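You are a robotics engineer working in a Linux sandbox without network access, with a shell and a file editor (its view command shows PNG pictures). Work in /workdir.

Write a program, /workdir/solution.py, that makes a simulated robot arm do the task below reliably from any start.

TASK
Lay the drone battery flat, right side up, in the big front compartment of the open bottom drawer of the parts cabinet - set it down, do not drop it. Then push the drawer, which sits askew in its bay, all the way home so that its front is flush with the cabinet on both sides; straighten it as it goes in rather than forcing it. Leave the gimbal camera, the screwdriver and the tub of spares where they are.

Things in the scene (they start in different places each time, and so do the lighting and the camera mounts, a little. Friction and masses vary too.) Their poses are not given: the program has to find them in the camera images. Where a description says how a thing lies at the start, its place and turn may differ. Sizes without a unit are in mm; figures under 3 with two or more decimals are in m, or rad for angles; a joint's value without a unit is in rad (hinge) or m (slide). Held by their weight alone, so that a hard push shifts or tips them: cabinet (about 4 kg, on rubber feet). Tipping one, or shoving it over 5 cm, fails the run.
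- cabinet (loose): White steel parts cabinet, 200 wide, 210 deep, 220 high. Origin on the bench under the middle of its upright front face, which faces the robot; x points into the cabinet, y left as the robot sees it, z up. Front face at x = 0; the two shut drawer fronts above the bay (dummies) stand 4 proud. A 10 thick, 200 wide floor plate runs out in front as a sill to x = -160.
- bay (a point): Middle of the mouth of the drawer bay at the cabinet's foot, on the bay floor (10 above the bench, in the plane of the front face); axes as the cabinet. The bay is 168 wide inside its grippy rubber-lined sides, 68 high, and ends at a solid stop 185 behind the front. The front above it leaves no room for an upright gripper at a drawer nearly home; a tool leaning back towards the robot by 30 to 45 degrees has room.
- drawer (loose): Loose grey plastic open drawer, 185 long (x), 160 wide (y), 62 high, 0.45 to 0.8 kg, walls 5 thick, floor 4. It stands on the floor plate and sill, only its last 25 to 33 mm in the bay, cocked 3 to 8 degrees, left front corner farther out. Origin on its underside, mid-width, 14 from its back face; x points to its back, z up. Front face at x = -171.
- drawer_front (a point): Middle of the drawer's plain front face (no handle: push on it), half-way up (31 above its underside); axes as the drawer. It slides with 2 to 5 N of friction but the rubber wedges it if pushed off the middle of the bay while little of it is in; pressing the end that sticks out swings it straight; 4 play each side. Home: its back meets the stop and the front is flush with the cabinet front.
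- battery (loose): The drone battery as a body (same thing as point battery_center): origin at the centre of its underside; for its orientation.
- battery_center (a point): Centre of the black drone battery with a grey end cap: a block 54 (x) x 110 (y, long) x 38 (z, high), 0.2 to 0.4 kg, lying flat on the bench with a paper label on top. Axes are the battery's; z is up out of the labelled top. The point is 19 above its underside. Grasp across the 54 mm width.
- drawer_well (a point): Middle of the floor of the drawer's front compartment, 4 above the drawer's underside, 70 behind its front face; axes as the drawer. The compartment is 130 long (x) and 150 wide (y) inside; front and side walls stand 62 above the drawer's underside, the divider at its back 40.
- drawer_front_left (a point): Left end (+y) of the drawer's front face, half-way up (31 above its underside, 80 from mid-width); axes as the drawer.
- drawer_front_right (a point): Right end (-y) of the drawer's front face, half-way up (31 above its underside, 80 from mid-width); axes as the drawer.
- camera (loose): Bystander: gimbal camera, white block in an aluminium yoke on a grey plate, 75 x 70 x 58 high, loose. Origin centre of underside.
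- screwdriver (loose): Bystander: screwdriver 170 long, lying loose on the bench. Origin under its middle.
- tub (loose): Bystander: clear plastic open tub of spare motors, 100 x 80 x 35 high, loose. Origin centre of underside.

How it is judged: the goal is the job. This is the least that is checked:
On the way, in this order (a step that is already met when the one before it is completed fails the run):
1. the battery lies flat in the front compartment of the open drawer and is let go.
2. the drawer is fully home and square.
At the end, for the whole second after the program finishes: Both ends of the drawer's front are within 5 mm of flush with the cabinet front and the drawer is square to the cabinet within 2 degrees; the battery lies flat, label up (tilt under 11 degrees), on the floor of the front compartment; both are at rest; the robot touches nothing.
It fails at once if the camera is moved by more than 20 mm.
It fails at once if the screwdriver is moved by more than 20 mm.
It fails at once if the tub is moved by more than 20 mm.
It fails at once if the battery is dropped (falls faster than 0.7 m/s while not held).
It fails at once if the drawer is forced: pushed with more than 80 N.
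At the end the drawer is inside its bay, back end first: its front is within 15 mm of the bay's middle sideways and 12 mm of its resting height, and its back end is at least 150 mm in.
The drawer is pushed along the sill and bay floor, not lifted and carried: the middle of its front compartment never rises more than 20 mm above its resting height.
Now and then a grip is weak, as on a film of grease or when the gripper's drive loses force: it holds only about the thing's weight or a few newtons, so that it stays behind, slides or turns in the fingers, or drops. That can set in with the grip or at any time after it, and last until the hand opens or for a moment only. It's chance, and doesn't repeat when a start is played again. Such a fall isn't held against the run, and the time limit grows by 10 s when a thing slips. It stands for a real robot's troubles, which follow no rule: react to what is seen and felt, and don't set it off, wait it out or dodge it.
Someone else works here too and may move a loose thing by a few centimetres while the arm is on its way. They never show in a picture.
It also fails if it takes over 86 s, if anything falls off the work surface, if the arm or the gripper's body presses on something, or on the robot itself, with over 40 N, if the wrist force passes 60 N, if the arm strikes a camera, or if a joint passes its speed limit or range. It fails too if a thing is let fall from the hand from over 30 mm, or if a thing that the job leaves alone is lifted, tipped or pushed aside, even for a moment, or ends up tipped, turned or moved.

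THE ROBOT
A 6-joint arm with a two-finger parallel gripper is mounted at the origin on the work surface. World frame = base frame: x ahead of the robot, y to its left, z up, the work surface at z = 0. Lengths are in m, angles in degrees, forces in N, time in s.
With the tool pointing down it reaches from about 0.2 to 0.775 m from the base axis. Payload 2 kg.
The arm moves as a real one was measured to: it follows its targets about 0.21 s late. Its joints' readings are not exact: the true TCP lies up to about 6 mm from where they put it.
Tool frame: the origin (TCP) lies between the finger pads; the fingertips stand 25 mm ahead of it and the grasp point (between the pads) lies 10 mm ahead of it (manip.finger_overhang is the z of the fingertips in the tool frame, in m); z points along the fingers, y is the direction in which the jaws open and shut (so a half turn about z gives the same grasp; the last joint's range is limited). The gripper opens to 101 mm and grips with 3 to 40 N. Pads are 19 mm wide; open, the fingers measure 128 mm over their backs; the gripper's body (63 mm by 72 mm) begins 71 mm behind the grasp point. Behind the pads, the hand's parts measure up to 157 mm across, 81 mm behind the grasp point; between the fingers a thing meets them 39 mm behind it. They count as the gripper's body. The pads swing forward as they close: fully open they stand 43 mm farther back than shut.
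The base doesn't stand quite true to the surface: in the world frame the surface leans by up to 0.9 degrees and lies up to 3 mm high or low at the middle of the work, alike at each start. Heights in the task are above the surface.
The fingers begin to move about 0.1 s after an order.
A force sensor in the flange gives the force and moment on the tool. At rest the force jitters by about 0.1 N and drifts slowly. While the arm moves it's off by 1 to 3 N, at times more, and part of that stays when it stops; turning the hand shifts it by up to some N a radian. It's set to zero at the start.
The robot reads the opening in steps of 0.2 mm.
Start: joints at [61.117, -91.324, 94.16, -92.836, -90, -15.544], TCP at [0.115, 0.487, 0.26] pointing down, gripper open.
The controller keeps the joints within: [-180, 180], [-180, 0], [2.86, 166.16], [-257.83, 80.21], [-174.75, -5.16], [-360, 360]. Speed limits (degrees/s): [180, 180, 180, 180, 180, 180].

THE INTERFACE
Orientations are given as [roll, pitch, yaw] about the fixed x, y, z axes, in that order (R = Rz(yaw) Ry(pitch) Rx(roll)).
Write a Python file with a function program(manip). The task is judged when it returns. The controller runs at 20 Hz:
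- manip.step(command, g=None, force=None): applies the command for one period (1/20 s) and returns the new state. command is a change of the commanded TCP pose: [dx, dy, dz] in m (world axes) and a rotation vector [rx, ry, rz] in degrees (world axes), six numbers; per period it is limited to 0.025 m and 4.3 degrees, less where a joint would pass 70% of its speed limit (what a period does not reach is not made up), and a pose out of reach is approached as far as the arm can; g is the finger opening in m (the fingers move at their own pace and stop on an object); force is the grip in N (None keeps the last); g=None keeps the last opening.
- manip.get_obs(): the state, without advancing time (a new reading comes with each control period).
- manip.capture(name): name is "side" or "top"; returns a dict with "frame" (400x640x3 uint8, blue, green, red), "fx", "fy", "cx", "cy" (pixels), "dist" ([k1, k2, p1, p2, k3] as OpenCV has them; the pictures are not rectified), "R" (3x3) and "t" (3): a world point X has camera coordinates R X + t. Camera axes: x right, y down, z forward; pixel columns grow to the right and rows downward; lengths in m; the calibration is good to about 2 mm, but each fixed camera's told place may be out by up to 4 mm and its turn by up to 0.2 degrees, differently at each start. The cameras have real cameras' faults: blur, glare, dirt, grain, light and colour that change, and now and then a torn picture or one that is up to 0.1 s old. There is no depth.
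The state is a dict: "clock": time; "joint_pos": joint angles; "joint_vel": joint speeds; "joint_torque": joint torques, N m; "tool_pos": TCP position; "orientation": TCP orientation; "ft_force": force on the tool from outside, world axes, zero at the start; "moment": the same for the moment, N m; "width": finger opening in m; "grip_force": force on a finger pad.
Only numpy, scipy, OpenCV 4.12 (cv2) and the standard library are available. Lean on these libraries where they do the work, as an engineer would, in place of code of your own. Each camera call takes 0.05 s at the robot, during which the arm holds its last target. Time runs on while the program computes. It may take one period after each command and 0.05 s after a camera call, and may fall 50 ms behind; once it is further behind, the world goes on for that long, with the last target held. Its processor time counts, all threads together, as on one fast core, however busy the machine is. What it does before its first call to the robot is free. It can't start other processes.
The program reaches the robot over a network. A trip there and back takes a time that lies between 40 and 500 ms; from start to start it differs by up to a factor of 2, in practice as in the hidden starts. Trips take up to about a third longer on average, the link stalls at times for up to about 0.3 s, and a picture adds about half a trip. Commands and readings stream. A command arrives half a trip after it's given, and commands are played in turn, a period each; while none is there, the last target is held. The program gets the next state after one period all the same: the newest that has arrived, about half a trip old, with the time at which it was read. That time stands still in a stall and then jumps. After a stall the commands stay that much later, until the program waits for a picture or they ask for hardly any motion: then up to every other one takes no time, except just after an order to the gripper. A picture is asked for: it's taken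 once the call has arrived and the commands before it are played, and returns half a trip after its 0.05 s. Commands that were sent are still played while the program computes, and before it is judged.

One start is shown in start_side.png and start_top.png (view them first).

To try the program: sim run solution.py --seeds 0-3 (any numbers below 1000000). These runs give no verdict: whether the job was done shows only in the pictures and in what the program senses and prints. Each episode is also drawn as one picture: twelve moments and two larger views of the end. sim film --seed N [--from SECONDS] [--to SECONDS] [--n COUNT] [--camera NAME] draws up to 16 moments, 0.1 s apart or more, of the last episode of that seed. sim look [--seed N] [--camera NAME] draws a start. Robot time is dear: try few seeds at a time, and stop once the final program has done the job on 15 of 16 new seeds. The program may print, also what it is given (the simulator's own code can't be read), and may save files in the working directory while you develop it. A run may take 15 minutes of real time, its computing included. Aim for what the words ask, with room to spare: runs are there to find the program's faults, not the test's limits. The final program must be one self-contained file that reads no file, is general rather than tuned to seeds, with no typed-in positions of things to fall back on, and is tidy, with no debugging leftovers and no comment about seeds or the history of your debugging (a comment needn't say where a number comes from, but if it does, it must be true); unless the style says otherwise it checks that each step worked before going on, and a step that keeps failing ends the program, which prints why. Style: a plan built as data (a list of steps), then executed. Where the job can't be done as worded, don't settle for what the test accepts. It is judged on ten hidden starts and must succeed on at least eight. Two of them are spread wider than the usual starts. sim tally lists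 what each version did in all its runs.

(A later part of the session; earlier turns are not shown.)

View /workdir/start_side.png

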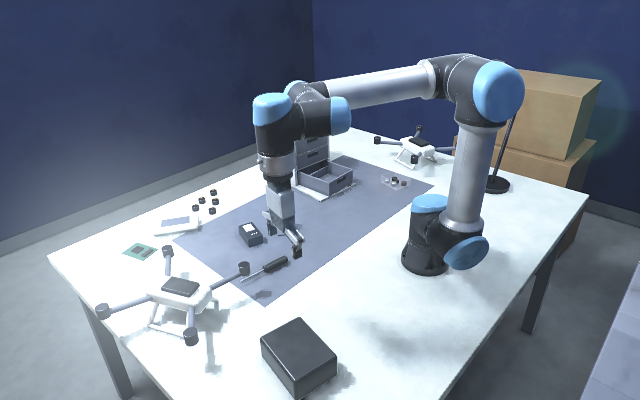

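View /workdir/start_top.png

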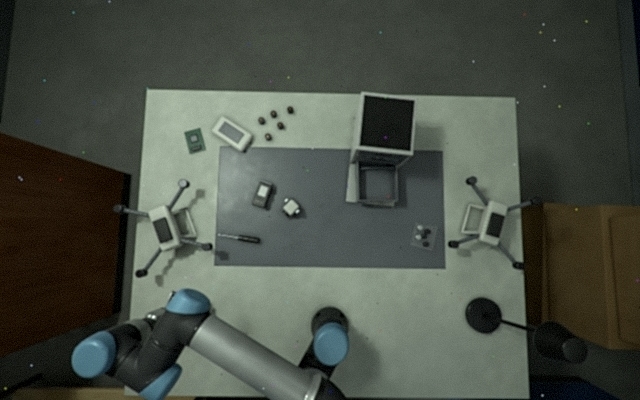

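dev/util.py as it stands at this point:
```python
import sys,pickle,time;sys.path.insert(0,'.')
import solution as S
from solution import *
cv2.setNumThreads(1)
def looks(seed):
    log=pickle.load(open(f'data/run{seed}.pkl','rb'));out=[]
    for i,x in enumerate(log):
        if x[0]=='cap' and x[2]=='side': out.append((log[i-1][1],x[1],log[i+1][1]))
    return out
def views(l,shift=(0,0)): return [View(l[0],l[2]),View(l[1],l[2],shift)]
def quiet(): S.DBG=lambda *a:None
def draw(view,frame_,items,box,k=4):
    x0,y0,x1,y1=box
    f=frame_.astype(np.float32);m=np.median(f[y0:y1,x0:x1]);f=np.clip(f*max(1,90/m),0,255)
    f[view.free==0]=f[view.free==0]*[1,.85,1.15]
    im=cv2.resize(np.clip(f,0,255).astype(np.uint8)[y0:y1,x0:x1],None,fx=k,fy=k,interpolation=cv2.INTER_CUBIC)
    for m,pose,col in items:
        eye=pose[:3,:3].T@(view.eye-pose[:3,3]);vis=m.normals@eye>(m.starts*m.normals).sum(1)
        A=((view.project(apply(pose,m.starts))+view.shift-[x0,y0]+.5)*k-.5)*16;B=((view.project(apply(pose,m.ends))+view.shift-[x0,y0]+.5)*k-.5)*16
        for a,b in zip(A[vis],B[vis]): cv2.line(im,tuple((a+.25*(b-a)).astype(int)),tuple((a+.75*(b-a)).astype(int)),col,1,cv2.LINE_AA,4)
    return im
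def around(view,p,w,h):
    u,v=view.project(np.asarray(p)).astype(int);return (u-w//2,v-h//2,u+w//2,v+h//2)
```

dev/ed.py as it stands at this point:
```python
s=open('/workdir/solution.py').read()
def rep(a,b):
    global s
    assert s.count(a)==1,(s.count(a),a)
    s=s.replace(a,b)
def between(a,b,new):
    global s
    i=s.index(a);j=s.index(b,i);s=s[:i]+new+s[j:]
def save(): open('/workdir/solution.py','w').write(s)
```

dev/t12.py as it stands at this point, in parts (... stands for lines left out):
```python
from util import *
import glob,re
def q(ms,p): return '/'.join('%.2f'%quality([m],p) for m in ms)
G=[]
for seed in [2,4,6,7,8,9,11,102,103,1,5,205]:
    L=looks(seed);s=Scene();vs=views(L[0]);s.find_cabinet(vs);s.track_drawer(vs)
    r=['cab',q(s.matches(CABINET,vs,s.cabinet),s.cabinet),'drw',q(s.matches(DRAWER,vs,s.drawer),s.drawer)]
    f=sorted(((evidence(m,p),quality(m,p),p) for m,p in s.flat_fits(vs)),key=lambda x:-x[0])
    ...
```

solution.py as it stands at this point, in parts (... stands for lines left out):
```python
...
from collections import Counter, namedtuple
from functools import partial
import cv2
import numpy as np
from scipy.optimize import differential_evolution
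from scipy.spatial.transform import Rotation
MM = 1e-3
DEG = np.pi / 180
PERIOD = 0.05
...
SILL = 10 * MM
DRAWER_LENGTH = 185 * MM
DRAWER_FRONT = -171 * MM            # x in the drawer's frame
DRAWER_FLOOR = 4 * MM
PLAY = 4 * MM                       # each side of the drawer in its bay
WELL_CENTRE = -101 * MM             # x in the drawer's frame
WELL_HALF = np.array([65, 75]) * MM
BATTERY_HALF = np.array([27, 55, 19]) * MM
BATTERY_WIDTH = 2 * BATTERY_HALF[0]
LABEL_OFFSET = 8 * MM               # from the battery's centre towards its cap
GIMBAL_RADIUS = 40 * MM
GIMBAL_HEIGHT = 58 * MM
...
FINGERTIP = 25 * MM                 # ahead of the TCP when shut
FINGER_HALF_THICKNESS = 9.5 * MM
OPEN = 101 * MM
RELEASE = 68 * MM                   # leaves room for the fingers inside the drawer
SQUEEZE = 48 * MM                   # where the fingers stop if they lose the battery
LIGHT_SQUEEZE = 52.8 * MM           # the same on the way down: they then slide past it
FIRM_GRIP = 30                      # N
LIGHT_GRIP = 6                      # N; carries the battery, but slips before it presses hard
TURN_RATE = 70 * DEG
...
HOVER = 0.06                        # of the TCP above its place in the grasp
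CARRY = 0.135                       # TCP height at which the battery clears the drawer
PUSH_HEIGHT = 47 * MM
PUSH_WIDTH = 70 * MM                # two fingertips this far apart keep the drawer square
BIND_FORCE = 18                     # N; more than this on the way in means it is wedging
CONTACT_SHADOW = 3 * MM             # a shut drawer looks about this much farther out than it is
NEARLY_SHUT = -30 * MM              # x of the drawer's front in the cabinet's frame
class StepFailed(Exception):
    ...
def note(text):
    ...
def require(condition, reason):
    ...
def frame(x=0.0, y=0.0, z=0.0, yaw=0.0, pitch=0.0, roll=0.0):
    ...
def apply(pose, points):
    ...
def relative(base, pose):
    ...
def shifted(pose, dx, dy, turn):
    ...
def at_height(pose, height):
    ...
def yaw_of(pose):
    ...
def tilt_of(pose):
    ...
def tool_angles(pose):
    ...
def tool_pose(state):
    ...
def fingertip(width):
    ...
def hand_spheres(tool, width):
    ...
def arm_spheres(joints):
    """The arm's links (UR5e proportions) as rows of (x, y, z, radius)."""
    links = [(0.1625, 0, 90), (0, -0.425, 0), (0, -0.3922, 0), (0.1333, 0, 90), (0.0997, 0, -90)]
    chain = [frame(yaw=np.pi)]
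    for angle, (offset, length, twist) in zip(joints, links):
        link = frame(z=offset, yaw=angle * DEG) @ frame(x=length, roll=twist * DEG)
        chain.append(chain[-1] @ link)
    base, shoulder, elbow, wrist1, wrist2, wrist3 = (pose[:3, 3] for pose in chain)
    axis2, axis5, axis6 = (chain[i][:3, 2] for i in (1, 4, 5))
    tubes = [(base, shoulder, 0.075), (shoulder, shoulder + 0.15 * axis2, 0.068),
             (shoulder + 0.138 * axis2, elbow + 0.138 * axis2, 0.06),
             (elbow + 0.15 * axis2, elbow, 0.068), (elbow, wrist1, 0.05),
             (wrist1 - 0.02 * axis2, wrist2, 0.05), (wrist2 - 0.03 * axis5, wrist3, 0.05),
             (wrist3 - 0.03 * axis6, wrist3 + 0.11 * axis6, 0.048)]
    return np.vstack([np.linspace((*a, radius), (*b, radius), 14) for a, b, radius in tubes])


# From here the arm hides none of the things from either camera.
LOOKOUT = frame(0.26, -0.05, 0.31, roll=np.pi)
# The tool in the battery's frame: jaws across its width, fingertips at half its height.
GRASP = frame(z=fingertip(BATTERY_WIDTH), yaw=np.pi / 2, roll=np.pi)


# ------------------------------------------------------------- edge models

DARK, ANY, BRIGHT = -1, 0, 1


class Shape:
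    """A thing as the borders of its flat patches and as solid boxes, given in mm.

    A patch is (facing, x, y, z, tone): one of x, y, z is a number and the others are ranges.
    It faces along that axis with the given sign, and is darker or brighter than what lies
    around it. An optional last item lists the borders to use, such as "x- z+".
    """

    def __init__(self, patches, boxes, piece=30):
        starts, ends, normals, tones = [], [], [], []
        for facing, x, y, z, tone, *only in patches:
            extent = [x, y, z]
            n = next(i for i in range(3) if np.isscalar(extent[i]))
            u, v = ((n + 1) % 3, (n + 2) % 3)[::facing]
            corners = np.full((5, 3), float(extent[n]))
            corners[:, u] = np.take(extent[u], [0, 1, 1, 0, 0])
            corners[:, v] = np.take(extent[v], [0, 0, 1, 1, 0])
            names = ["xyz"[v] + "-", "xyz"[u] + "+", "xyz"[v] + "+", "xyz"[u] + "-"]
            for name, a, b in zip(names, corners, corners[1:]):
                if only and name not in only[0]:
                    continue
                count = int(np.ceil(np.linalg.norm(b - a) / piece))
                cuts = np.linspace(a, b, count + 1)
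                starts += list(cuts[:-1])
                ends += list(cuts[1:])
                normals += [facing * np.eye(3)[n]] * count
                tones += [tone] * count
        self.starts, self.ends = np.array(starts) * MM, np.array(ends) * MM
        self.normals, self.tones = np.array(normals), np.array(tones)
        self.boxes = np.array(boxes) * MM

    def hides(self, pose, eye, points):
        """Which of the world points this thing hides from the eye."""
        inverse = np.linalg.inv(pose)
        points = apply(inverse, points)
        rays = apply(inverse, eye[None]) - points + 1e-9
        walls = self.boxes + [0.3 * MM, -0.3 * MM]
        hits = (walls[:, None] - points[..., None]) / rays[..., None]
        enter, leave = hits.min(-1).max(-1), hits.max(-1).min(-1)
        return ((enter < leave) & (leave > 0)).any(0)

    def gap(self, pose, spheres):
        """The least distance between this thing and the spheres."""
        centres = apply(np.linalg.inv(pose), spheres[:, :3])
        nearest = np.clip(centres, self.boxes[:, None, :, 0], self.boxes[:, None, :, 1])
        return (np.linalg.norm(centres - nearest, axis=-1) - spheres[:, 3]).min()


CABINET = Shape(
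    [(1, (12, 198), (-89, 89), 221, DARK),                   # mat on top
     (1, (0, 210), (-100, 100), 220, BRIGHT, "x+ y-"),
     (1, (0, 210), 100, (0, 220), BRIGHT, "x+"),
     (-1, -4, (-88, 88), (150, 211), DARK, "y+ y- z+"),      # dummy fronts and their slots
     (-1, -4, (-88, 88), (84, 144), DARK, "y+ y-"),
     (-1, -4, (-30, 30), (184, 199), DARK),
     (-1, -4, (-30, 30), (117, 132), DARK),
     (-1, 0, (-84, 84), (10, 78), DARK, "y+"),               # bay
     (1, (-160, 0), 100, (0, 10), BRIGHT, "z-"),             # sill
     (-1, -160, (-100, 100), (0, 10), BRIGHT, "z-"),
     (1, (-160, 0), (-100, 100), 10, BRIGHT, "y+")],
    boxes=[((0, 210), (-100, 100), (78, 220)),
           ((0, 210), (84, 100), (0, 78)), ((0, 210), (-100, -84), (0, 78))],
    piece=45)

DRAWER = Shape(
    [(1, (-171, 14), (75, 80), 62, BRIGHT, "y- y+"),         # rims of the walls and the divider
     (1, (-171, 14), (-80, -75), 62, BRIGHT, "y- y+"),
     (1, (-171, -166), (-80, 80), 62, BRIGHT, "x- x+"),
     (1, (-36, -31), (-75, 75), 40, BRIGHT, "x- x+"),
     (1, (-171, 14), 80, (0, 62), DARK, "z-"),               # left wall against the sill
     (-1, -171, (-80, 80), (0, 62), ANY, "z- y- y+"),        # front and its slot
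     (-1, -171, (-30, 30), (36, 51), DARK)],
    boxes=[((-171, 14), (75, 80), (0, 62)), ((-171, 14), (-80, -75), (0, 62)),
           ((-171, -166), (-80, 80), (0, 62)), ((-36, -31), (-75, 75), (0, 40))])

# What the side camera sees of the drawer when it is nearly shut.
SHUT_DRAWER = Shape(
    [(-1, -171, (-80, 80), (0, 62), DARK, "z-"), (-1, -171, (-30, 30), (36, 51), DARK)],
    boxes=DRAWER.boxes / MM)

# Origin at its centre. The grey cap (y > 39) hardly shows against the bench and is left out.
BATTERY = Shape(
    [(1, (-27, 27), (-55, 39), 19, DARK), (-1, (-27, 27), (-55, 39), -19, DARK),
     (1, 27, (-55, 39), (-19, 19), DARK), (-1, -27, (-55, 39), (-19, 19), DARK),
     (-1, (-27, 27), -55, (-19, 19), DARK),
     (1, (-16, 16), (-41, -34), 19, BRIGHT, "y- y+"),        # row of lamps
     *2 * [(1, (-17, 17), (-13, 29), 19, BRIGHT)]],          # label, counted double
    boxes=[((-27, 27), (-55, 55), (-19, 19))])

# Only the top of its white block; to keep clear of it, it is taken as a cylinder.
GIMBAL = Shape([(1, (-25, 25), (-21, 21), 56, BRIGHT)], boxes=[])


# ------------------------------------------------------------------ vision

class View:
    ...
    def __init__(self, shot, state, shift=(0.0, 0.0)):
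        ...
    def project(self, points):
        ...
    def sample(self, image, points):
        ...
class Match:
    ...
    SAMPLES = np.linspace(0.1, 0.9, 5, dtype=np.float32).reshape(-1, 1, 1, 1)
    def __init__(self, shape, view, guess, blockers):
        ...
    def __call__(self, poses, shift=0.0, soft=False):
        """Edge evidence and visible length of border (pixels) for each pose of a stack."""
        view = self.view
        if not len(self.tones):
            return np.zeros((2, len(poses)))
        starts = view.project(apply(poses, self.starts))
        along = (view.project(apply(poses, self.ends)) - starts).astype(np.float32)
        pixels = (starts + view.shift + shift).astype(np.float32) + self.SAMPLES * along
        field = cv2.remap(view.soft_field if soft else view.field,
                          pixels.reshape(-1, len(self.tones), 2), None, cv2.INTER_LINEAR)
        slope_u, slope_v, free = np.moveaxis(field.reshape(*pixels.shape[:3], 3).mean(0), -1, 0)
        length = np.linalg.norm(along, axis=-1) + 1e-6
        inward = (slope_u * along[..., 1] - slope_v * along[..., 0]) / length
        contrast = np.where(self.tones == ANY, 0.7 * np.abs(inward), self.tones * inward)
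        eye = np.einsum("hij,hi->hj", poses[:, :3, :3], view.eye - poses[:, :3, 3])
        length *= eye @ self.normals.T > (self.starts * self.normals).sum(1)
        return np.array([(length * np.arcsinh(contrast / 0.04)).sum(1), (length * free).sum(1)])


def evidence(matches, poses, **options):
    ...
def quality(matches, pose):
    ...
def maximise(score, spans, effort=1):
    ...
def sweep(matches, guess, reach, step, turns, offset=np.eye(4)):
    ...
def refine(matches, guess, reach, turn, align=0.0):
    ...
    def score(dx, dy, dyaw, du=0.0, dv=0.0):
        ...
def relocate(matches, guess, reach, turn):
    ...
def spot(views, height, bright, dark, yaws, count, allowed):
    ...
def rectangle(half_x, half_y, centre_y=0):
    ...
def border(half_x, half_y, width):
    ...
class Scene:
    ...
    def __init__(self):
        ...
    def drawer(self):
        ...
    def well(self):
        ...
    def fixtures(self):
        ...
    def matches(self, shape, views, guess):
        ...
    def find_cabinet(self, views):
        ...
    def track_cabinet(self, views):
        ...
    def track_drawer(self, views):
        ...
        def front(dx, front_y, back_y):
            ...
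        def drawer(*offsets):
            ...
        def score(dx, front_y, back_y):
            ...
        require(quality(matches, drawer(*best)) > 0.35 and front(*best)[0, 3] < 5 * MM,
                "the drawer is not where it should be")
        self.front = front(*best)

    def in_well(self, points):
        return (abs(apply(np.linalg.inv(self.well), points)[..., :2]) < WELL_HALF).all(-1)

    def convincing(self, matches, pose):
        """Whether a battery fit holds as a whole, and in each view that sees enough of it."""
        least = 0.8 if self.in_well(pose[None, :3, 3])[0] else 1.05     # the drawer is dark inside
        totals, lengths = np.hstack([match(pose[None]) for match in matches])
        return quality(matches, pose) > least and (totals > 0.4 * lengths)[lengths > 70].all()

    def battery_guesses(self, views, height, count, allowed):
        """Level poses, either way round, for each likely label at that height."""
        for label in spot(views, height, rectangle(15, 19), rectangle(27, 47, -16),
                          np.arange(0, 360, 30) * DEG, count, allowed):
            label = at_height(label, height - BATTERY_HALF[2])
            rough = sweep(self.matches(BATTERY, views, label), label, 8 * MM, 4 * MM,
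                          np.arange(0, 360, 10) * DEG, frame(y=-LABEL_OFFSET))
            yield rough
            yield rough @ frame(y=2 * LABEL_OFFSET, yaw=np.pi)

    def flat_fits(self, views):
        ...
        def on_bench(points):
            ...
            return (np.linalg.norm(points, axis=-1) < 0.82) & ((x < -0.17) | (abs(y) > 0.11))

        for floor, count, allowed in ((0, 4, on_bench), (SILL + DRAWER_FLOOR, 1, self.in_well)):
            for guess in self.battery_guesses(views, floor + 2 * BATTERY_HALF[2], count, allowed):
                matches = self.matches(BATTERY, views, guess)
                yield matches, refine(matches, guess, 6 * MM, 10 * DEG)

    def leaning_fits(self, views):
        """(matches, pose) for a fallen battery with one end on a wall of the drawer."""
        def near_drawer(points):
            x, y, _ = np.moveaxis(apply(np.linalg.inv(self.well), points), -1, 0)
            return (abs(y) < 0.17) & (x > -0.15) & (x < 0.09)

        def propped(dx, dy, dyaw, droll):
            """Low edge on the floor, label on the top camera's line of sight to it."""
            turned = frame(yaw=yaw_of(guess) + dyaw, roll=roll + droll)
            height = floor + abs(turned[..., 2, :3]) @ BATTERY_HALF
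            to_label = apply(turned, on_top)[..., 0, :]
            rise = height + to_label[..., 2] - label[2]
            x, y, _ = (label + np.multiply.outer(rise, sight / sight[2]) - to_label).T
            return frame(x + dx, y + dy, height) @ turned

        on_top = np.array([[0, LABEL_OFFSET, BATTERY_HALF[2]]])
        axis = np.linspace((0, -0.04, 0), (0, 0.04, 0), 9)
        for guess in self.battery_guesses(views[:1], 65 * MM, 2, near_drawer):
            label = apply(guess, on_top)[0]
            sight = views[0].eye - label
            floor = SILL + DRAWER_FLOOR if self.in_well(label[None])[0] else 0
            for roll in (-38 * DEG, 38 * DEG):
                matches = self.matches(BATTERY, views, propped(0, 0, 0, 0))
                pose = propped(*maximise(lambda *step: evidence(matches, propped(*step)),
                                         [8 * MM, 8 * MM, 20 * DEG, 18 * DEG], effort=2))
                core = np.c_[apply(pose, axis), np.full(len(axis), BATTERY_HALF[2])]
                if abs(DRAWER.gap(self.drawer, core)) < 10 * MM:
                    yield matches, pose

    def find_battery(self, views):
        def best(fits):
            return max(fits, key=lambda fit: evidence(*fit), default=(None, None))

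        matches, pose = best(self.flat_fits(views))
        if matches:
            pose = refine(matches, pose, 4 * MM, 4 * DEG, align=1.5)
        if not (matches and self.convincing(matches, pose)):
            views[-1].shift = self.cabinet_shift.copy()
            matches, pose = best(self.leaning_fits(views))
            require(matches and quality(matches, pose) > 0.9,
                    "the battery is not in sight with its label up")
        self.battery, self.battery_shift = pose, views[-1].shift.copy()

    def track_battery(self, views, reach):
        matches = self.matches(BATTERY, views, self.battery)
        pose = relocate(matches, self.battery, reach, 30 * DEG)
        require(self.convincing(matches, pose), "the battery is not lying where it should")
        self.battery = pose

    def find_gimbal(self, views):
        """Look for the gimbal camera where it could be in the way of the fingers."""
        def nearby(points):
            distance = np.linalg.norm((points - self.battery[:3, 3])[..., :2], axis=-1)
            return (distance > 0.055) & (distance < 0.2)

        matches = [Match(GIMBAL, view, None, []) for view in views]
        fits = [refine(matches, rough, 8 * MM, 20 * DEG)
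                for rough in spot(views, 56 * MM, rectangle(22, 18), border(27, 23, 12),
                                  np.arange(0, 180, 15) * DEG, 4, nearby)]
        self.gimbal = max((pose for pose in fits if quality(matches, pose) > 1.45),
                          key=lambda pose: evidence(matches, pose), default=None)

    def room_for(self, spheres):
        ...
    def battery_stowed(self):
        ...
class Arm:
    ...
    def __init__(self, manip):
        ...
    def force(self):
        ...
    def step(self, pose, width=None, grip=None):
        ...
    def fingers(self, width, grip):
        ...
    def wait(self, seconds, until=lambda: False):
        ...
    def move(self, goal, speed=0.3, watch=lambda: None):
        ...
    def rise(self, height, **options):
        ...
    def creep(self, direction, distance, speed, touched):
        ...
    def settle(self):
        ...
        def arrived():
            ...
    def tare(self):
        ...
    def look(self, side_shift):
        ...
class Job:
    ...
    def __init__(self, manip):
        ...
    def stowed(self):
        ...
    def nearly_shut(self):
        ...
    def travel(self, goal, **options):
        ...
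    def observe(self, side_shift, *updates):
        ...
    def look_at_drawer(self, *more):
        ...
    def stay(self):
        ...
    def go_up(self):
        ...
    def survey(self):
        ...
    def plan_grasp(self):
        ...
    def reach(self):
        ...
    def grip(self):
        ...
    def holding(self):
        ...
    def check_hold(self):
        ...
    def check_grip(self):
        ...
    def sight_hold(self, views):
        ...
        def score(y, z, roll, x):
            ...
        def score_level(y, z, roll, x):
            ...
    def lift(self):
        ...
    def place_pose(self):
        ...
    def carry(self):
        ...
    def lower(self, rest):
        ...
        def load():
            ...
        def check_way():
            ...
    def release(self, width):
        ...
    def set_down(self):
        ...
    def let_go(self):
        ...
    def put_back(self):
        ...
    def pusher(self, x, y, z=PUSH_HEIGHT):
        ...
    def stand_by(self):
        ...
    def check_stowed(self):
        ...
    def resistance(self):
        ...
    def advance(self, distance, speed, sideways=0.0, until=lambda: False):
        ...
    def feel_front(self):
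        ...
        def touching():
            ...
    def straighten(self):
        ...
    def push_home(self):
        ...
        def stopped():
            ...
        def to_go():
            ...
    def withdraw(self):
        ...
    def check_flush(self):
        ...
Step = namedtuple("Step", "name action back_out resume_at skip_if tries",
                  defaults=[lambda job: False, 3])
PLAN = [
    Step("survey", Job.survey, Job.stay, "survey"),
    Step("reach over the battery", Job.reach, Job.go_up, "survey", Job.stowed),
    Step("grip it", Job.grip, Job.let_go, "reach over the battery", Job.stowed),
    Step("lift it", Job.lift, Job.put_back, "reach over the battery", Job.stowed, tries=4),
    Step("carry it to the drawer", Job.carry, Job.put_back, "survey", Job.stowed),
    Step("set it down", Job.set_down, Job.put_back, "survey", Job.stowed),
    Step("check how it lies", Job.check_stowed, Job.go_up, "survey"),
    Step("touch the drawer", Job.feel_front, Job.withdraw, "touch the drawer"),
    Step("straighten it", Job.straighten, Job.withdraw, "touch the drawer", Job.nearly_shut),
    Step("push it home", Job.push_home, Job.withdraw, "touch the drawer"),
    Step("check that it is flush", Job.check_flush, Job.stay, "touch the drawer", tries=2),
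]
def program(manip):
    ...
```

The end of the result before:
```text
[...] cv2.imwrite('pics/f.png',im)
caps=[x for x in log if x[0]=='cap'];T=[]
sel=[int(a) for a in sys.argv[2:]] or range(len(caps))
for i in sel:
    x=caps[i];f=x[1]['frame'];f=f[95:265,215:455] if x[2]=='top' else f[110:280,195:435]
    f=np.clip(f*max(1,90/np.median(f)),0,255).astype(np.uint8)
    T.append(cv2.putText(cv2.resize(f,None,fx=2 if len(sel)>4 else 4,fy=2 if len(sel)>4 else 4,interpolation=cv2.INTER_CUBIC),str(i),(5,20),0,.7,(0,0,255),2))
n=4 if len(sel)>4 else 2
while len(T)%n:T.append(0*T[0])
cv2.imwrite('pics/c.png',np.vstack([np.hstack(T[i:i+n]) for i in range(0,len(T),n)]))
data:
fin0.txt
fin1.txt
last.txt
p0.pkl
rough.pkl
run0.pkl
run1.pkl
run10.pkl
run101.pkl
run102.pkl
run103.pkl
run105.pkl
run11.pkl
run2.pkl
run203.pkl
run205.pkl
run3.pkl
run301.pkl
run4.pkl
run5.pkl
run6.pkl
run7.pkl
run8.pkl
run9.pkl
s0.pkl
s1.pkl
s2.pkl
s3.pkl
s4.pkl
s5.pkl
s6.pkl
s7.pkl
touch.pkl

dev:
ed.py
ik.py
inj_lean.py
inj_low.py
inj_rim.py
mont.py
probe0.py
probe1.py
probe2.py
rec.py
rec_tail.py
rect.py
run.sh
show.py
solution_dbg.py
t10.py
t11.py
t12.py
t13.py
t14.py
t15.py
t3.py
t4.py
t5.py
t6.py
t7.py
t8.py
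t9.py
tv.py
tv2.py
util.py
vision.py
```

```bash
cd /workdir && cat > dev/t16.py <<'E'
from util import *
T=[]
for seed,ks in [(301,[5,7]),(105,[4,5]),(205,[5]),(2,[5])]:
    L=looks(seed);s=Scene();vs=views(L[0]);s.find_cabinet(vs);s.track_drawer(vs)
    for k in ks:
        vs=views(L[k],s.cabinet_shift);s.track_cabinet(vs);s.track_drawer(vs)
        ms=s.matches(BATTERY,vs,s.well)
        row=[]
        for v,f,m in zip(vs,L[k],ms):
            box=around(v,s.well[:3,3],110,80)
            row+=[draw(v,f['frame'],[],box,4),draw(v,f['frame'],[(m,s.well@frame(x=.003),(0,255,0))],box,4)]
        T.append(np.hstack(row))
cv2.imwrite('pics/a.png',np.vstack(T))
E
python3 dev/t16.py
```

View /workdir/pics/a.png

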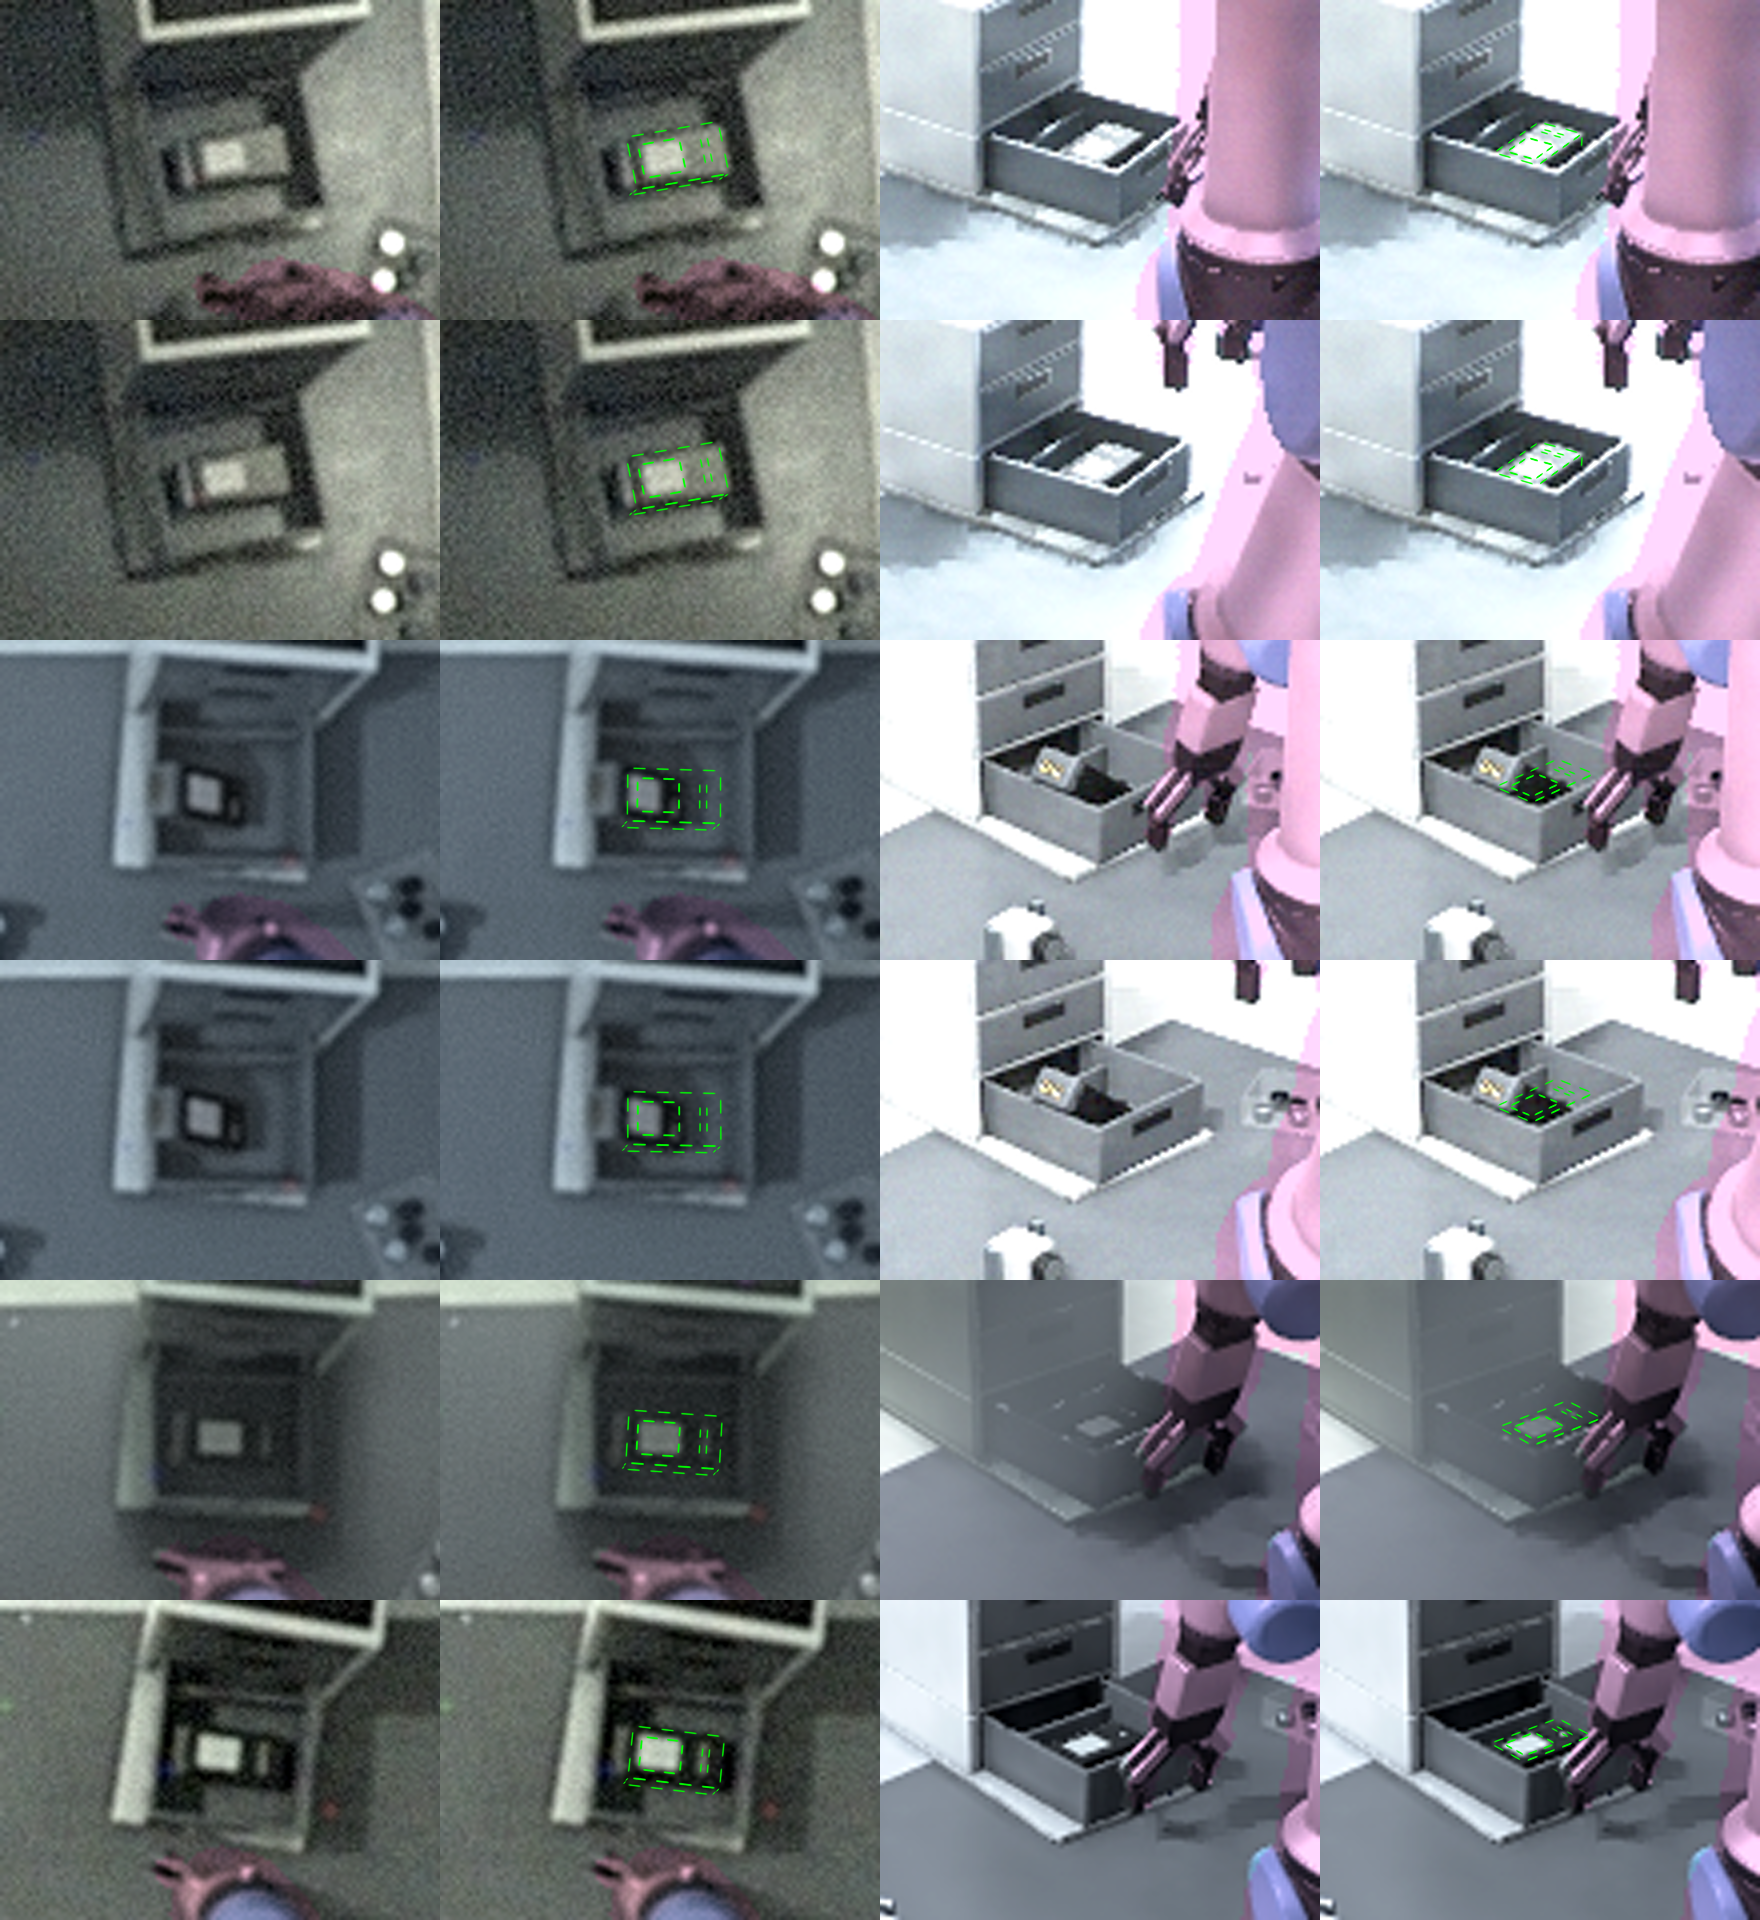

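```bash
cd /workdir && cp solution.py dev/sol_before_shine.py && python3 dev/t12.py > data/t12_before.txt; cd dev && python3 - <<'E'
from ed import *
rep('''DARK, ANY, BRIGHT = -1, 0, 1
''','''DARK, ANY, BRIGHT = -1, 0, 1
GLOSSY = (DARK, BRIGHT)             # dark, unless it mirrors a lamp into the camera
''')
rep('''        self.normals, self.tones = np.array(normals), np.array(tones)
''','''        self.normals = np.array(normals)
        self.tones = np.array(np.broadcast_arrays(*map(np.atleast_1d, tones)))  # column per look
''')
rep('''    [(1, (-27, 27), (-55, 39), 19, DARK), (-1, (-27, 27), (-55, 39), -19, DARK),''','''    [(1, (-27, 27), (-55, 39), 19, GLOSSY), (-1, (-27, 27), (-55, 39), -19, DARK),''')
rep('''        contrast = np.where(self.tones == ANY, 0.7 * np.abs(inward), self.tones * inward)
''','''        tones = self.tones.T[:, None].astype(np.float32)
        contrast = np.where(tones == ANY, 0.7 * np.abs(inward), tones * inward)
''')
rep('''        return np.array([(length * np.arcsinh(contrast / 0.04)).sum(1), (length * free).sum(1)])
''','''        looks = (length * np.arcsinh(contrast / 0.04)).sum(-1)
        return np.array([looks.max(0), (length * free).sum(-1)])
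''')
save()
E
cd ..; cat > dev/t17.py <<'E'
from util import *
def q(ms,p): return '/'.join('%.2f(%d)'%(quality([m],p),m(p[None])[1,0]) for m in ms)+' all %.2f'%quality(ms,p)
for seed,ks in [(301,[5,6,7,8,9]),(105,[4,5,6,7]),(205,[5]),(2,[5])]:
    L=looks(seed);s=Scene();vs=views(L[0]);s.find_cabinet(vs);s.track_drawer(vs)
    for k in ks:
        vs=views(L[k],s.cabinet_shift);s.track_cabinet(vs);s.track_drawer(vs)
        ms=s.matches(BATTERY,vs,s.well);p=relocate(ms,s.well,.024,30*DEG)
        r=relative(s.well,p)
        print(seed,k,q(ms,p),s.convincing(ms,p),np.round(r[:3,3]*1e3),round(yaw_of(r)/DEG),end=' | ')
        t=time.process_time()
        try:
            s.find_battery(vs);r=relative(s.well,s.battery)
            print('find',np.round(r[:3,3]*1e3),round(yaw_of(r)/DEG),round(tilt_of(r)/DEG),s.battery_stowed(),'%.2f'%(time.process_time()-t))
        except StepFailed as e: print(e)
E
python3 dev/t17.py; cat data/t12_before.txt; python3 dev/t12.py
```

```text
301 5 1.68(216)/1.98(135) all 1.79 True [ 3. -6.  0.] -4 | find [  3. -24.   0.] 177 0 True 0.41
301 6 1.71(216)/2.05(135) all 1.84 True [ 3. -6. -0.] -3 | find [  3. -24.   0.] 178 0 True 0.42
301 7 1.71(216)/2.02(135) all 1.83 True [ 3. -6.  0.] -4 | find [  2. -24.   0.] 178 0 True 0.42
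301 8 1.71(216)/2.15(135) all 1.88 True [ 3. -5. -0.] -4 | find [  2. -25.   0.] 177 0 True 0.41
301 9 1.71(216)/2.03(135) all 1.83 True [ 3. -6. -0.] -3 | find [  2. -25.   0.] 178 0 True 0.45
105 4 1.56(213)/-0.21(140) all 0.86 False [ 5. 12. -0.] -5 | find [-147.  261.  -14.] -155 0 False 0.42
105 5 1.59(213)/-0.17(140) all 0.89 False [ 4. 13.  0.] -6 | find [-146.  263.  -14.] -157 0 False 0.48
105 6 1.60(213)/-0.22(140) all 0.88 False [ 4. 12.  0.] -5 | find [-147.  262.  -14.] -157 0 False 0.46
105 7 1.61(213)/-0.24(140) all 0.87 False [ 4. 13. -0.] -6 | find [-146.  262.  -14.] -156 0 False 0.45
205 5 1.62(213)/1.10(142) all 1.41 True [10. -5. -0.] 4 | find [-35. 472. -14.] -149 0 False 0.47
2 5 1.80(210)/1.96(139) all 1.86 True [6. 3. 0.] -1 | find [6. 3. 0.] -2 0 True 0.36
  2 cab 2.38/2.50 drw 0.99/1.21 bat 1.62/1.99 flip 0.85 false 0.80 gim 2.41 hov 1.99 drw 1.10 1.02 stow 1.78/1.38 shut 2.05 -4.0
  4 cab 2.25/2.43 drw 0.64/1.31 bat 2.00/1.86 flip 0.77 false 0.80 gim  --  hov 1.90 drw 1.17 0.75 stow 1.77/1.76 shut 1.90 -1.4
  6 cab 2.11/2.54 drw 0.46/1.12 bat 1.81/2.18 flip 0.80 false 0.45 gim 2.47 hov 2.21 drw 0.96 0.88 stow 1.83/1.33 shut 1.80 -5.2
  7 cab 2.08/2.44 drw 0.83/1.42 bat 1.93/1.70 flip 0.79 false 0.73 gim 2.17 hov 1.70 drw 1.16 1.02 stow 1.68/1.49 shut 1.68 -4.0
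  8 cab 2.52/2.48 drw 0.64/1.13 bat 1.85/1.80 flip 0.72 false 0.81 gim  --  hov 1.82 drw 0.90 0.94 stow 1.22/1.37 shut 1.95 -5.2
  9 cab 2.39/2.45 drw 0.82/1.08 bat 2.09/1.90 flip 0.75 false 0.32 gim 2.40 hov 1.92 drw 1.00 0.84 stow 1.71/1.75 shut 1.73 -3.5
 11 cab 2.49/2.40 drw 0.63/1.42 bat 1.91/1.90 flip 0.74 false 0.68 gim 2.50 hov 1.87 drw 1.00 0.90 stow 1.07/1.71 shut 1.99 -3.9
102 cab 1.91/1.94 drw 0.42/1.44 bat 1.86/2.09 flip 0.83 false 0.56 gim 2.39 hov 2.01 drw 1.00 0.88 stow 1.45/0.87 shut 1.79 -2.3
103 cab 2.43/2.69 drw 0.65/1.19 bat 1.76/1.90 flip 0.79 false 0.66 gim 2.34 hov 1.90 drw 0.85 0.68 stow 1.81/1.37 shut 1.74 -3.0
  1 cab 2.64/2.55 drw 0.76/1.25 bat 2.00/2.20 flip 0.87 false 0.69 gim  --  hov 2.10 drw 0.92 0.88 stow 1.52/1.81 shut 1.75 -1.4
  5 cab 2.67/2.47 drw 0.90/1.29 bat 1.63/1.84 flip 0.78 false 0.34 gim  --  hov 1.83 drw 1.14 0.99 stow 1.76/1.55 shut 1.96 -1.4
205 cab 2.01/1.76 drw 0.78/0.84 bat 2.13/1.96 flip 0.87 false 0.51 gim  --  hov 1.87 drw 0.71 0.83 stow 1.55/0.94 shut 0.71 -3.6
  2 cab 2.38/2.50 drw 0.99/1.21 bat 1.62/1.99 flip 0.85 false 1.16 gim 2.42 hov 1.99 drw 1.10 1.02 stow 1.80/1.97 shut 2.05 -4.0
  4 cab 2.25/2.43 drw 0.64/1.31 bat 2.00/1.86 flip 0.77 false 1.30 gim  --  hov 1.90 drw 1.17 0.75 stow 1.76/1.98 shut 1.90 -1.4
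  6 cab 2.11/2.54 drw 0.46/1.12 bat 1.81/2.18 flip 0.80 false 0.77 gim 2.52 hov 2.21 drw 0.96 0.88 stow 1.81/1.80 shut 1.80 -5.2
  7 cab 2.08/2.44 drw 0.83/1.42 bat 1.93/1.71 flip 0.88 false 1.15 gim 2.43 hov 1.72 drw 1.16 1.02 stow 1.63/1.64 shut 1.68 -4.0
  8 cab 2.52/2.48 drw 0.64/1.13 bat 1.85/1.80 flip 0.86 false 1.23 gim  --  hov 1.81 drw 0.90 0.94 stow 1.75/1.92 shut 1.95 -5.2
  9 cab 2.39/2.45 drw 0.82/1.08 bat 1.05/1.62 flip 0.85 false 0.59 gim 2.50 hov 1.80 drw 1.00 0.84 stow 1.71/1.75 shut 1.73 -3.5
 11 cab 2.49/2.40 drw 0.63/1.42 bat 1.91/1.90 flip 0.74 false 1.12 gim 2.50 hov 1.86 drw 1.00 0.90 stow 1.76/2.61 shut 1.99 -3.9
102 cab 1.91/1.94 drw 0.42/1.44 bat 1.86/2.09 flip 0.83 false 1.16 gim 2.38 hov 2.01 drw 1.00 0.88 stow 1.76/2.61 shut 1.79 -2.3
103 cab 2.43/2.69 drw 0.65/1.19 bat 1.76/1.90 flip 0.81 false 1.35 gim 2.35 hov 1.97 drw 0.85 0.68 stow 1.81/2.48 shut 1.74 -3.0
  1 cab 2.64/2.55 drw 0.76/1.25 bat 2.00/2.20 flip 0.87 false 1.11 gim  --  hov 2.10 drw 0.92 0.88 stow 1.57/1.80 shut 1.75 -1.4
  5 cab 2.67/2.47 drw 0.90/1.29 bat 1.63/1.84 flip 0.81 false 0.79 gim  --  hov 1.83 drw 1.14 0.99 stow 1.76/1.55 shut 1.96 -1.4
205 cab 2.01/1.76 drw 0.78/0.84 bat 2.14/1.96 flip 0.89 false 0.61 gim  --  hov 1.86 drw 0.71 0.83 stow 1.62/1.12 shut 0.71 -3.6
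```

```bash
cd /workdir/dev && python3 - <<'E'
from ed import *
between('''# Origin at its centre. The grey cap''','''# Only the top of its white block''','''
def battery_shape(top):
    """Origin at its centre. The grey cap (y > 39) hardly shows and is left out."""
    return Shape(
        [(1, (-27, 27), (-55, 39), 19, top), (-1, (-27, 27), (-55, 39), -19, DARK),
         (1, 27, (-55, 39), (-19, 19), DARK), (-1, -27, (-55, 39), (-19, 19), DARK),
         (-1, (-27, 27), -55, (-19, 19), DARK),
         (1, (-16, 16), (-41, -34), 19, BRIGHT, "y- y+"),    # row of lamps
         *2 * [(1, (-17, 17), (-13, 29), 19, BRIGHT)]],      # label, counted double
        boxes=[((-27, 27), (-55, 55), (-19, 19))])


# The second also fits when its top shines, but is more easily taken for something else.
BATTERY, GLOSSY_BATTERY = battery_shape(DARK), battery_shape(GLOSSY)

''')
save()
E
sed -n 236,266p ../solution.py; cat ed.py
```

```text
     (-1, -171, (-30, 30), (36, 51), DARK)],
    boxes=[((-171, 14), (75, 80), (0, 62)), ((-171, 14), (-80, -75), (0, 62)),
           ((-171, -166), (-80, 80), (0, 62)), ((-36, -31), (-75, 75), (0, 40))])

# What the side camera sees of the drawer when it is nearly shut.
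SHUT_DRAWER = Shape(
    [(-1, -171, (-80, 80), (0, 62), DARK, "z-"), (-1, -171, (-30, 30), (36, 51), DARK)],
    boxes=DRAWER.boxes / MM)


def battery_shape(top):
    """Origin at its centre. The grey cap (y > 39) hardly shows and is left out."""
    return Shape(
        [(1, (-27, 27), (-55, 39), 19, top), (-1, (-27, 27), (-55, 39), -19, DARK),
         (1, 27, (-55, 39), (-19, 19), DARK), (-1, -27, (-55, 39), (-19, 19), DARK),
         (-1, (-27, 27), -55, (-19, 19), DARK),
         (1, (-16, 16), (-41, -34), 19, BRIGHT, "y- y+"),    # row of lamps
         *2 * [(1, (-17, 17), (-13, 29), 19, BRIGHT)]],      # label, counted double
        boxes=[((-27, 27), (-55, 55), (-19, 19))])


# The second also fits when its top shines, but is more easily taken for something else.
BATTERY, GLOSSY_BATTERY = battery_shape(DARK), battery_shape(GLOSSY)

# Only the top of its white block; to keep clear of it, it is taken as a cylinder.
GIMBAL = Shape([(1, (-25, 25), (-21, 21), 56, BRIGHT)], boxes=[])


# ------------------------------------------------------------------ vision

class View:
s=open('/workdir/solution.py').read()
def rep(a,b):
    global s
    assert s.count(a)==1,(s.count(a),a)
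    s=s.replace(a,b)
def between(a,b,new):
    global s
    i=s.index(a);j=s.index(b,i);s=s[:i]+new+s[j:]
def save(): open('/workdir/solution.py','w').write(s)
```

```bash
cd /workdir/dev && python3 - <<'E'
from ed import *
rep('''# The second also fits when its top shines, but is more easily taken for something else.
BATTERY, GLOSSY_BATTERY = battery_shape(DARK), battery_shape(GLOSSY)
''','''BATTERY, GLOSSY_BATTERY = battery_shape(DARK), battery_shape(GLOSSY)
# Tried in turn. The glossy one is more easily taken for something else, so it must fit better.
BATTERY_LOOKS = [(BATTERY, 0.0), (GLOSSY_BATTERY, 0.4)]
''')
rep('''    def convincing(self, matches, pose):''','''    def convincing(self, matches, pose, margin):''')
rep('''        return quality(matches, pose) > least and (totals > 0.4 * lengths)[lengths > 70].all()
''','''        return (quality(matches, pose) > least + margin
                and (totals > 0.4 * lengths)[lengths > 70].all())
''')
between('''    def battery_guesses(''','''    def leaning_fits(''','''    def battery_guesses(self, shape, views, height, count, allowed):
        """Level poses, either way round, for each likely label at that height."""
        for label in spot(views, height, rectangle(15, 19), rectangle(27, 47, -16),
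                          np.arange(0, 360, 30) * DEG, count, allowed):
            label = at_height(label, height - BATTERY_HALF[2])
            rough = sweep(self.matches(shape, views, label), label, 8 * MM, 4 * MM,
                          np.arange(0, 360, 10) * DEG, frame(y=-LABEL_OFFSET))
            yield rough
            yield rough @ frame(y=2 * LABEL_OFFSET, yaw=np.pi)

    def flat_fits(self, shape, views):
        """(matches, pose) for a battery flat on the bench or on the drawer's floor."""
        def on_bench(points):
            x, y, _ = np.moveaxis(apply(np.linalg.inv(self.cabinet), points), -1, 0)
            return (np.linalg.norm(points, axis=-1) < 0.82) & ((x < -0.17) | (abs(y) > 0.11))

        for floor, count, allowed in ((0, 4, on_bench), (SILL + DRAWER_FLOOR, 1, self.in_well)):
            top = floor + 2 * BATTERY_HALF[2]
            for guess in self.battery_guesses(shape, views, top, count, allowed):
                matches = self.matches(shape, views, guess)
                yield matches, refine(matches, guess, 6 * MM, 10 * DEG)

''')
rep('''self.battery_guesses(views[:1], 65 * MM, 2, near_drawer)''','''self.battery_guesses(BATTERY, views[:1], 65 * MM, 2, near_drawer)''')
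between('''        matches, pose = best(self.flat_fits(views))''','''    def find_gimbal(''','''        for shape, margin in BATTERY_LOOKS:
            matches, pose = best(self.flat_fits(shape, views))
            if matches:
                pose = refine(matches, pose, 4 * MM, 4 * DEG, align=1.5)
                if self.convincing(matches, pose, margin):
                    break
            views[-1].shift = self.cabinet_shift.copy()
        else:
            matches, pose = best(self.leaning_fits(views))
            require(matches and quality(matches, pose) > 0.9,
                    "the battery is not in sight with its label up")
        self.battery, self.battery_shift = pose, views[-1].shift.copy()

    def track_battery(self, views, reach):
        for shape, margin in BATTERY_LOOKS:
            matches = self.matches(shape, views, self.battery)
            pose = relocate(matches, self.battery, reach, 30 * DEG)
            if self.convincing(matches, pose, margin):
                self.battery = pose
                return
        raise StepFailed("the battery is not lying where it should")

''')
save()
E
cd ..; sed -i 's/s.flat_fits(vs)/s.flat_fits(BATTERY,vs)/' dev/t12.py
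cat > dev/t17.py <<'E'
from util import *
def q(ms,p): return '/'.join('%.2f(%d)'%(quality([m],p),m(p[None])[1,0]) for m in ms)+' all %.2f'%quality(ms,p)
for seed,ks in [(301,[5,6,7,8,9]),(105,[4,5,6,7]),(205,[5]),(2,[5])]:
    L=looks(seed);s=Scene();vs=views(L[0]);s.find_cabinet(vs);s.track_drawer(vs)
    for k in ks:
        vs=views(L[k],s.cabinet_shift);s.track_cabinet(vs);s.track_drawer(vs)
        s.battery=s.well
        try:
            s.track_battery(vs,.024);r=relative(s.well,s.battery)
            print(seed,k,np.round(r[:3,3]*1e3),round(yaw_of(r)/DEG),s.battery_stowed(),end=' | ')
        except StepFailed as e: print(seed,k,'rejected',end=' | ')
        t=time.process_time()
        try:
            s.find_battery(vs);r=relative(s.well,s.battery)
            print('find',np.round(r[:3,3]*1e3),round(yaw_of(r)/DEG),round(tilt_of(r)/DEG),s.battery_stowed(),'%.2f'%(time.process_time()-t))
        except StepFailed as e: print(e)
E
python3 dev/t17.py; python3 dev/t12.py | diff - data/t12_before.txt && echo same
cat > dev/t18.py <<'E'
from util import *
# in-hand fits: matte vs glossy
for seed in [2,4,6,7,8,9,11,102,103,1,5,205,203,301]:
    L=looks(seed);s=Scene();vs=views(L[0]);s.find_cabinet(vs);s.track_drawer(vs);s.find_battery(vs)
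    out=[]
    for k,l in enumerate(L):
        if not(l[2]['grip_force']>15 and abs(l[2]['width']-.054)<.003): continue
        vs=views(l,s.cabinet_shift);tool=tool_pose(l[2]);res=[]
        for sh in (BATTERY,GLOSSY_BATTERY):
            best=None
            for g in (GRASP,GRASP@frame(yaw=np.pi)):
                held=tool@np.linalg.inv(g);ms=s.matches(sh,vs,held)
                sc=lambda y,z,r,x:evidence(ms,held@frame(x,y,z,roll=r))
                sl=lambda y,z,r,x:sc(y,z,r,x)-3*((x/.003)**2+(z/.003)**2+(r/3/DEG)**2)
                lv=maximise(sl,[.016,.007,6*DEG,.007],3);ak=maximise(sc,[.02,.025,70*DEG,.005],6)
                c=(float(sc(*lv)),float(sc(*ak)),lv[0]*1e3)
                if best is None or c[0]>best[0]:best=c
            res.append('%3d/%3d y%3d'%best)
        out.append(' g '.join(res))
    print('%3d'%seed,'  ||  '.join(out))
E
python3 dev/t18.py; sim look --help | head -20
```

```text
301 5 [ 3. -6.  0.] -4 True | find [  3. -24.   0.] 177 0 True 0.79
301 6 [ 3. -6. -0.] -3 True | find [  3. -24.   0.] 178 0 True 0.81
301 7 [ 3. -6.  0.] -4 True | find [  2. -24.   0.] 178 0 True 0.81
301 8 [ 3. -5. -0.] -4 True | find [  2. -25.   0.] 177 0 True 0.79
301 9 [ 3. -6. -0.] -3 True | find [  2. -25.   0.] 178 0 True 0.81
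105 4 rejected | find [-1. 32. 28.] -2 35 False 1.28
105 5 rejected | find [-2. 33. 28.] -1 35 False 1.36
105 6 rejected | find [-2. 33. 28.] -2 35 False 1.32
105 7 rejected | find [-1. 33. 28.] -1 34 False 1.38
205 5 [ 6. -1.  0.] 0 True | find [ 6. -1.  0.] 0 0 True 0.43
2 5 [6. 4. 0.] -2 True | find [ 6.  3. -0.] -1 0 True 0.33
same
  2 290/291 y  8 g 336/338 y-15  ||  274/279 y  8 g 427/420 y-14
  4 501/502 y  3 g 500/502 y  2  ||  280/274 y 11 g 281/305 y 14
  6 331/334 y  0 g 331/334 y  0  ||  297/298 y  4 g 300/361 y-15
  7 303/305 y -1 g 315/318 y -1  ||  192/194 y  4 g 381/383 y-15
  8 306/306 y  1 g 358/365 y -1  ||  268/269 y  4 g 268/281 y  3
  9 370/371 y -2 g 370/371 y -2  ||  311/312 y  5 g 393/394 y-14
 11 408/408 y  4 g 408/408 y  3  ||  211/214 y  6 g 222/231 y 11
102 421/422 y  0 g 421/423 y  0  ||  204/210 y  9 g 294/351 y-10
103 344/344 y  1 g 356/366 y  1  ||  288/289 y 15 g 304/341 y-15
  1 345/346 y -1 g 377/379 y-15  ||  256/258 y -1 g 322/324 y-15  ||  362/362 y -2 g 391/391 y-15  ||  236/238 y  2 g 271/314 y -9
  5 307/307 y -3 g 307/307 y -2  ||  256/259 y  5 g 364/365 y-15  ||  182/186 y  1 g 220/268 y-13  ||  250/254 y  6 g 337/338 y-15
205 239/241 y  0 g 271/272 y  0  ||  138/153 y-15 g 226/235 y-13
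203 225/243 y 15 g 255/261 y 15  ||  165/182 y-11 g 247/266 y-15
301 375/343 y -2 g 375/376 y -2  ||  122/133 y  6 g 200/238 y 15
usage: sim look [-h] [--seed SEED] [--camera CAMERA]

options:
  -h, --help       show this help message and exit
  --seed SEED
  --camera CAMERA
```

```bash
cd /workdir/dev && python3 - <<'E'
from ed import *
rep('''            yield rough @ frame(y=2 * LABEL_OFFSET, yaw=np.pi)
''','''            for pivot in (LABEL_OFFSET, -LABEL_OFFSET):     # middles of the label and dark body
                yield rough @ frame(y=2 * pivot, yaw=np.pi)
''')
save()
E
cd ..; python3 dev/t17.py; python3 dev/t12.py | diff - data/t12_before.txt && echo same; time sim look --seed 500 --camera top
```

```text
301 5 [ 3. -6.  0.] -4 True | find [ 4. -6.  0.] -3 0 True 1.06
301 6 [ 3. -6. -0.] -3 True | find [ 4. -6.  0.] -2 0 True 1.11
301 7 [ 3. -6.  0.] -4 True | find [ 3. -6.  0.] -3 0 True 1.11
301 8 [ 3. -5. -0.] -4 True | find [ 4. -6.  0.] -4 0 True 1.07
301 9 [ 3. -6. -0.] -3 True | find [ 3. -7.  0.] -3 0 True 1.06
105 4 rejected | find [-1. 32. 28.] -2 35 False 1.76
105 5 rejected | find [-2. 33. 28.] -1 35 False 1.81
105 6 rejected | find [-2. 33. 28.] -2 35 False 1.68
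105 7 rejected | find [-1. 33. 28.] -1 34 False 1.80
205 5 [ 6. -1.  0.] 0 True | find [ 6. -1.  0.] 0 0 True 0.55
2 5 [6. 4. 0.] -2 True | find [ 6.  3. -0.] -1 0 True 0.44
3c3
<   6 cab 2.11/2.54 drw 0.46/1.12 bat 1.81/2.18 flip 0.80 false 0.48 gim 2.47 hov 2.21 drw 0.96 0.88 stow 1.83/1.33 shut 1.80 -5.2
---
>   6 cab 2.11/2.54 drw 0.46/1.12 bat 1.81/2.18 flip 0.80 false 0.45 gim 2.47 hov 2.21 drw 0.96 0.88 stow 1.83/1.33 shut 1.80 -5.2
picture: /workdir/pics/look_3.png

real	0m1.449s
user	0m0.036s
sys	0m0.001s
```

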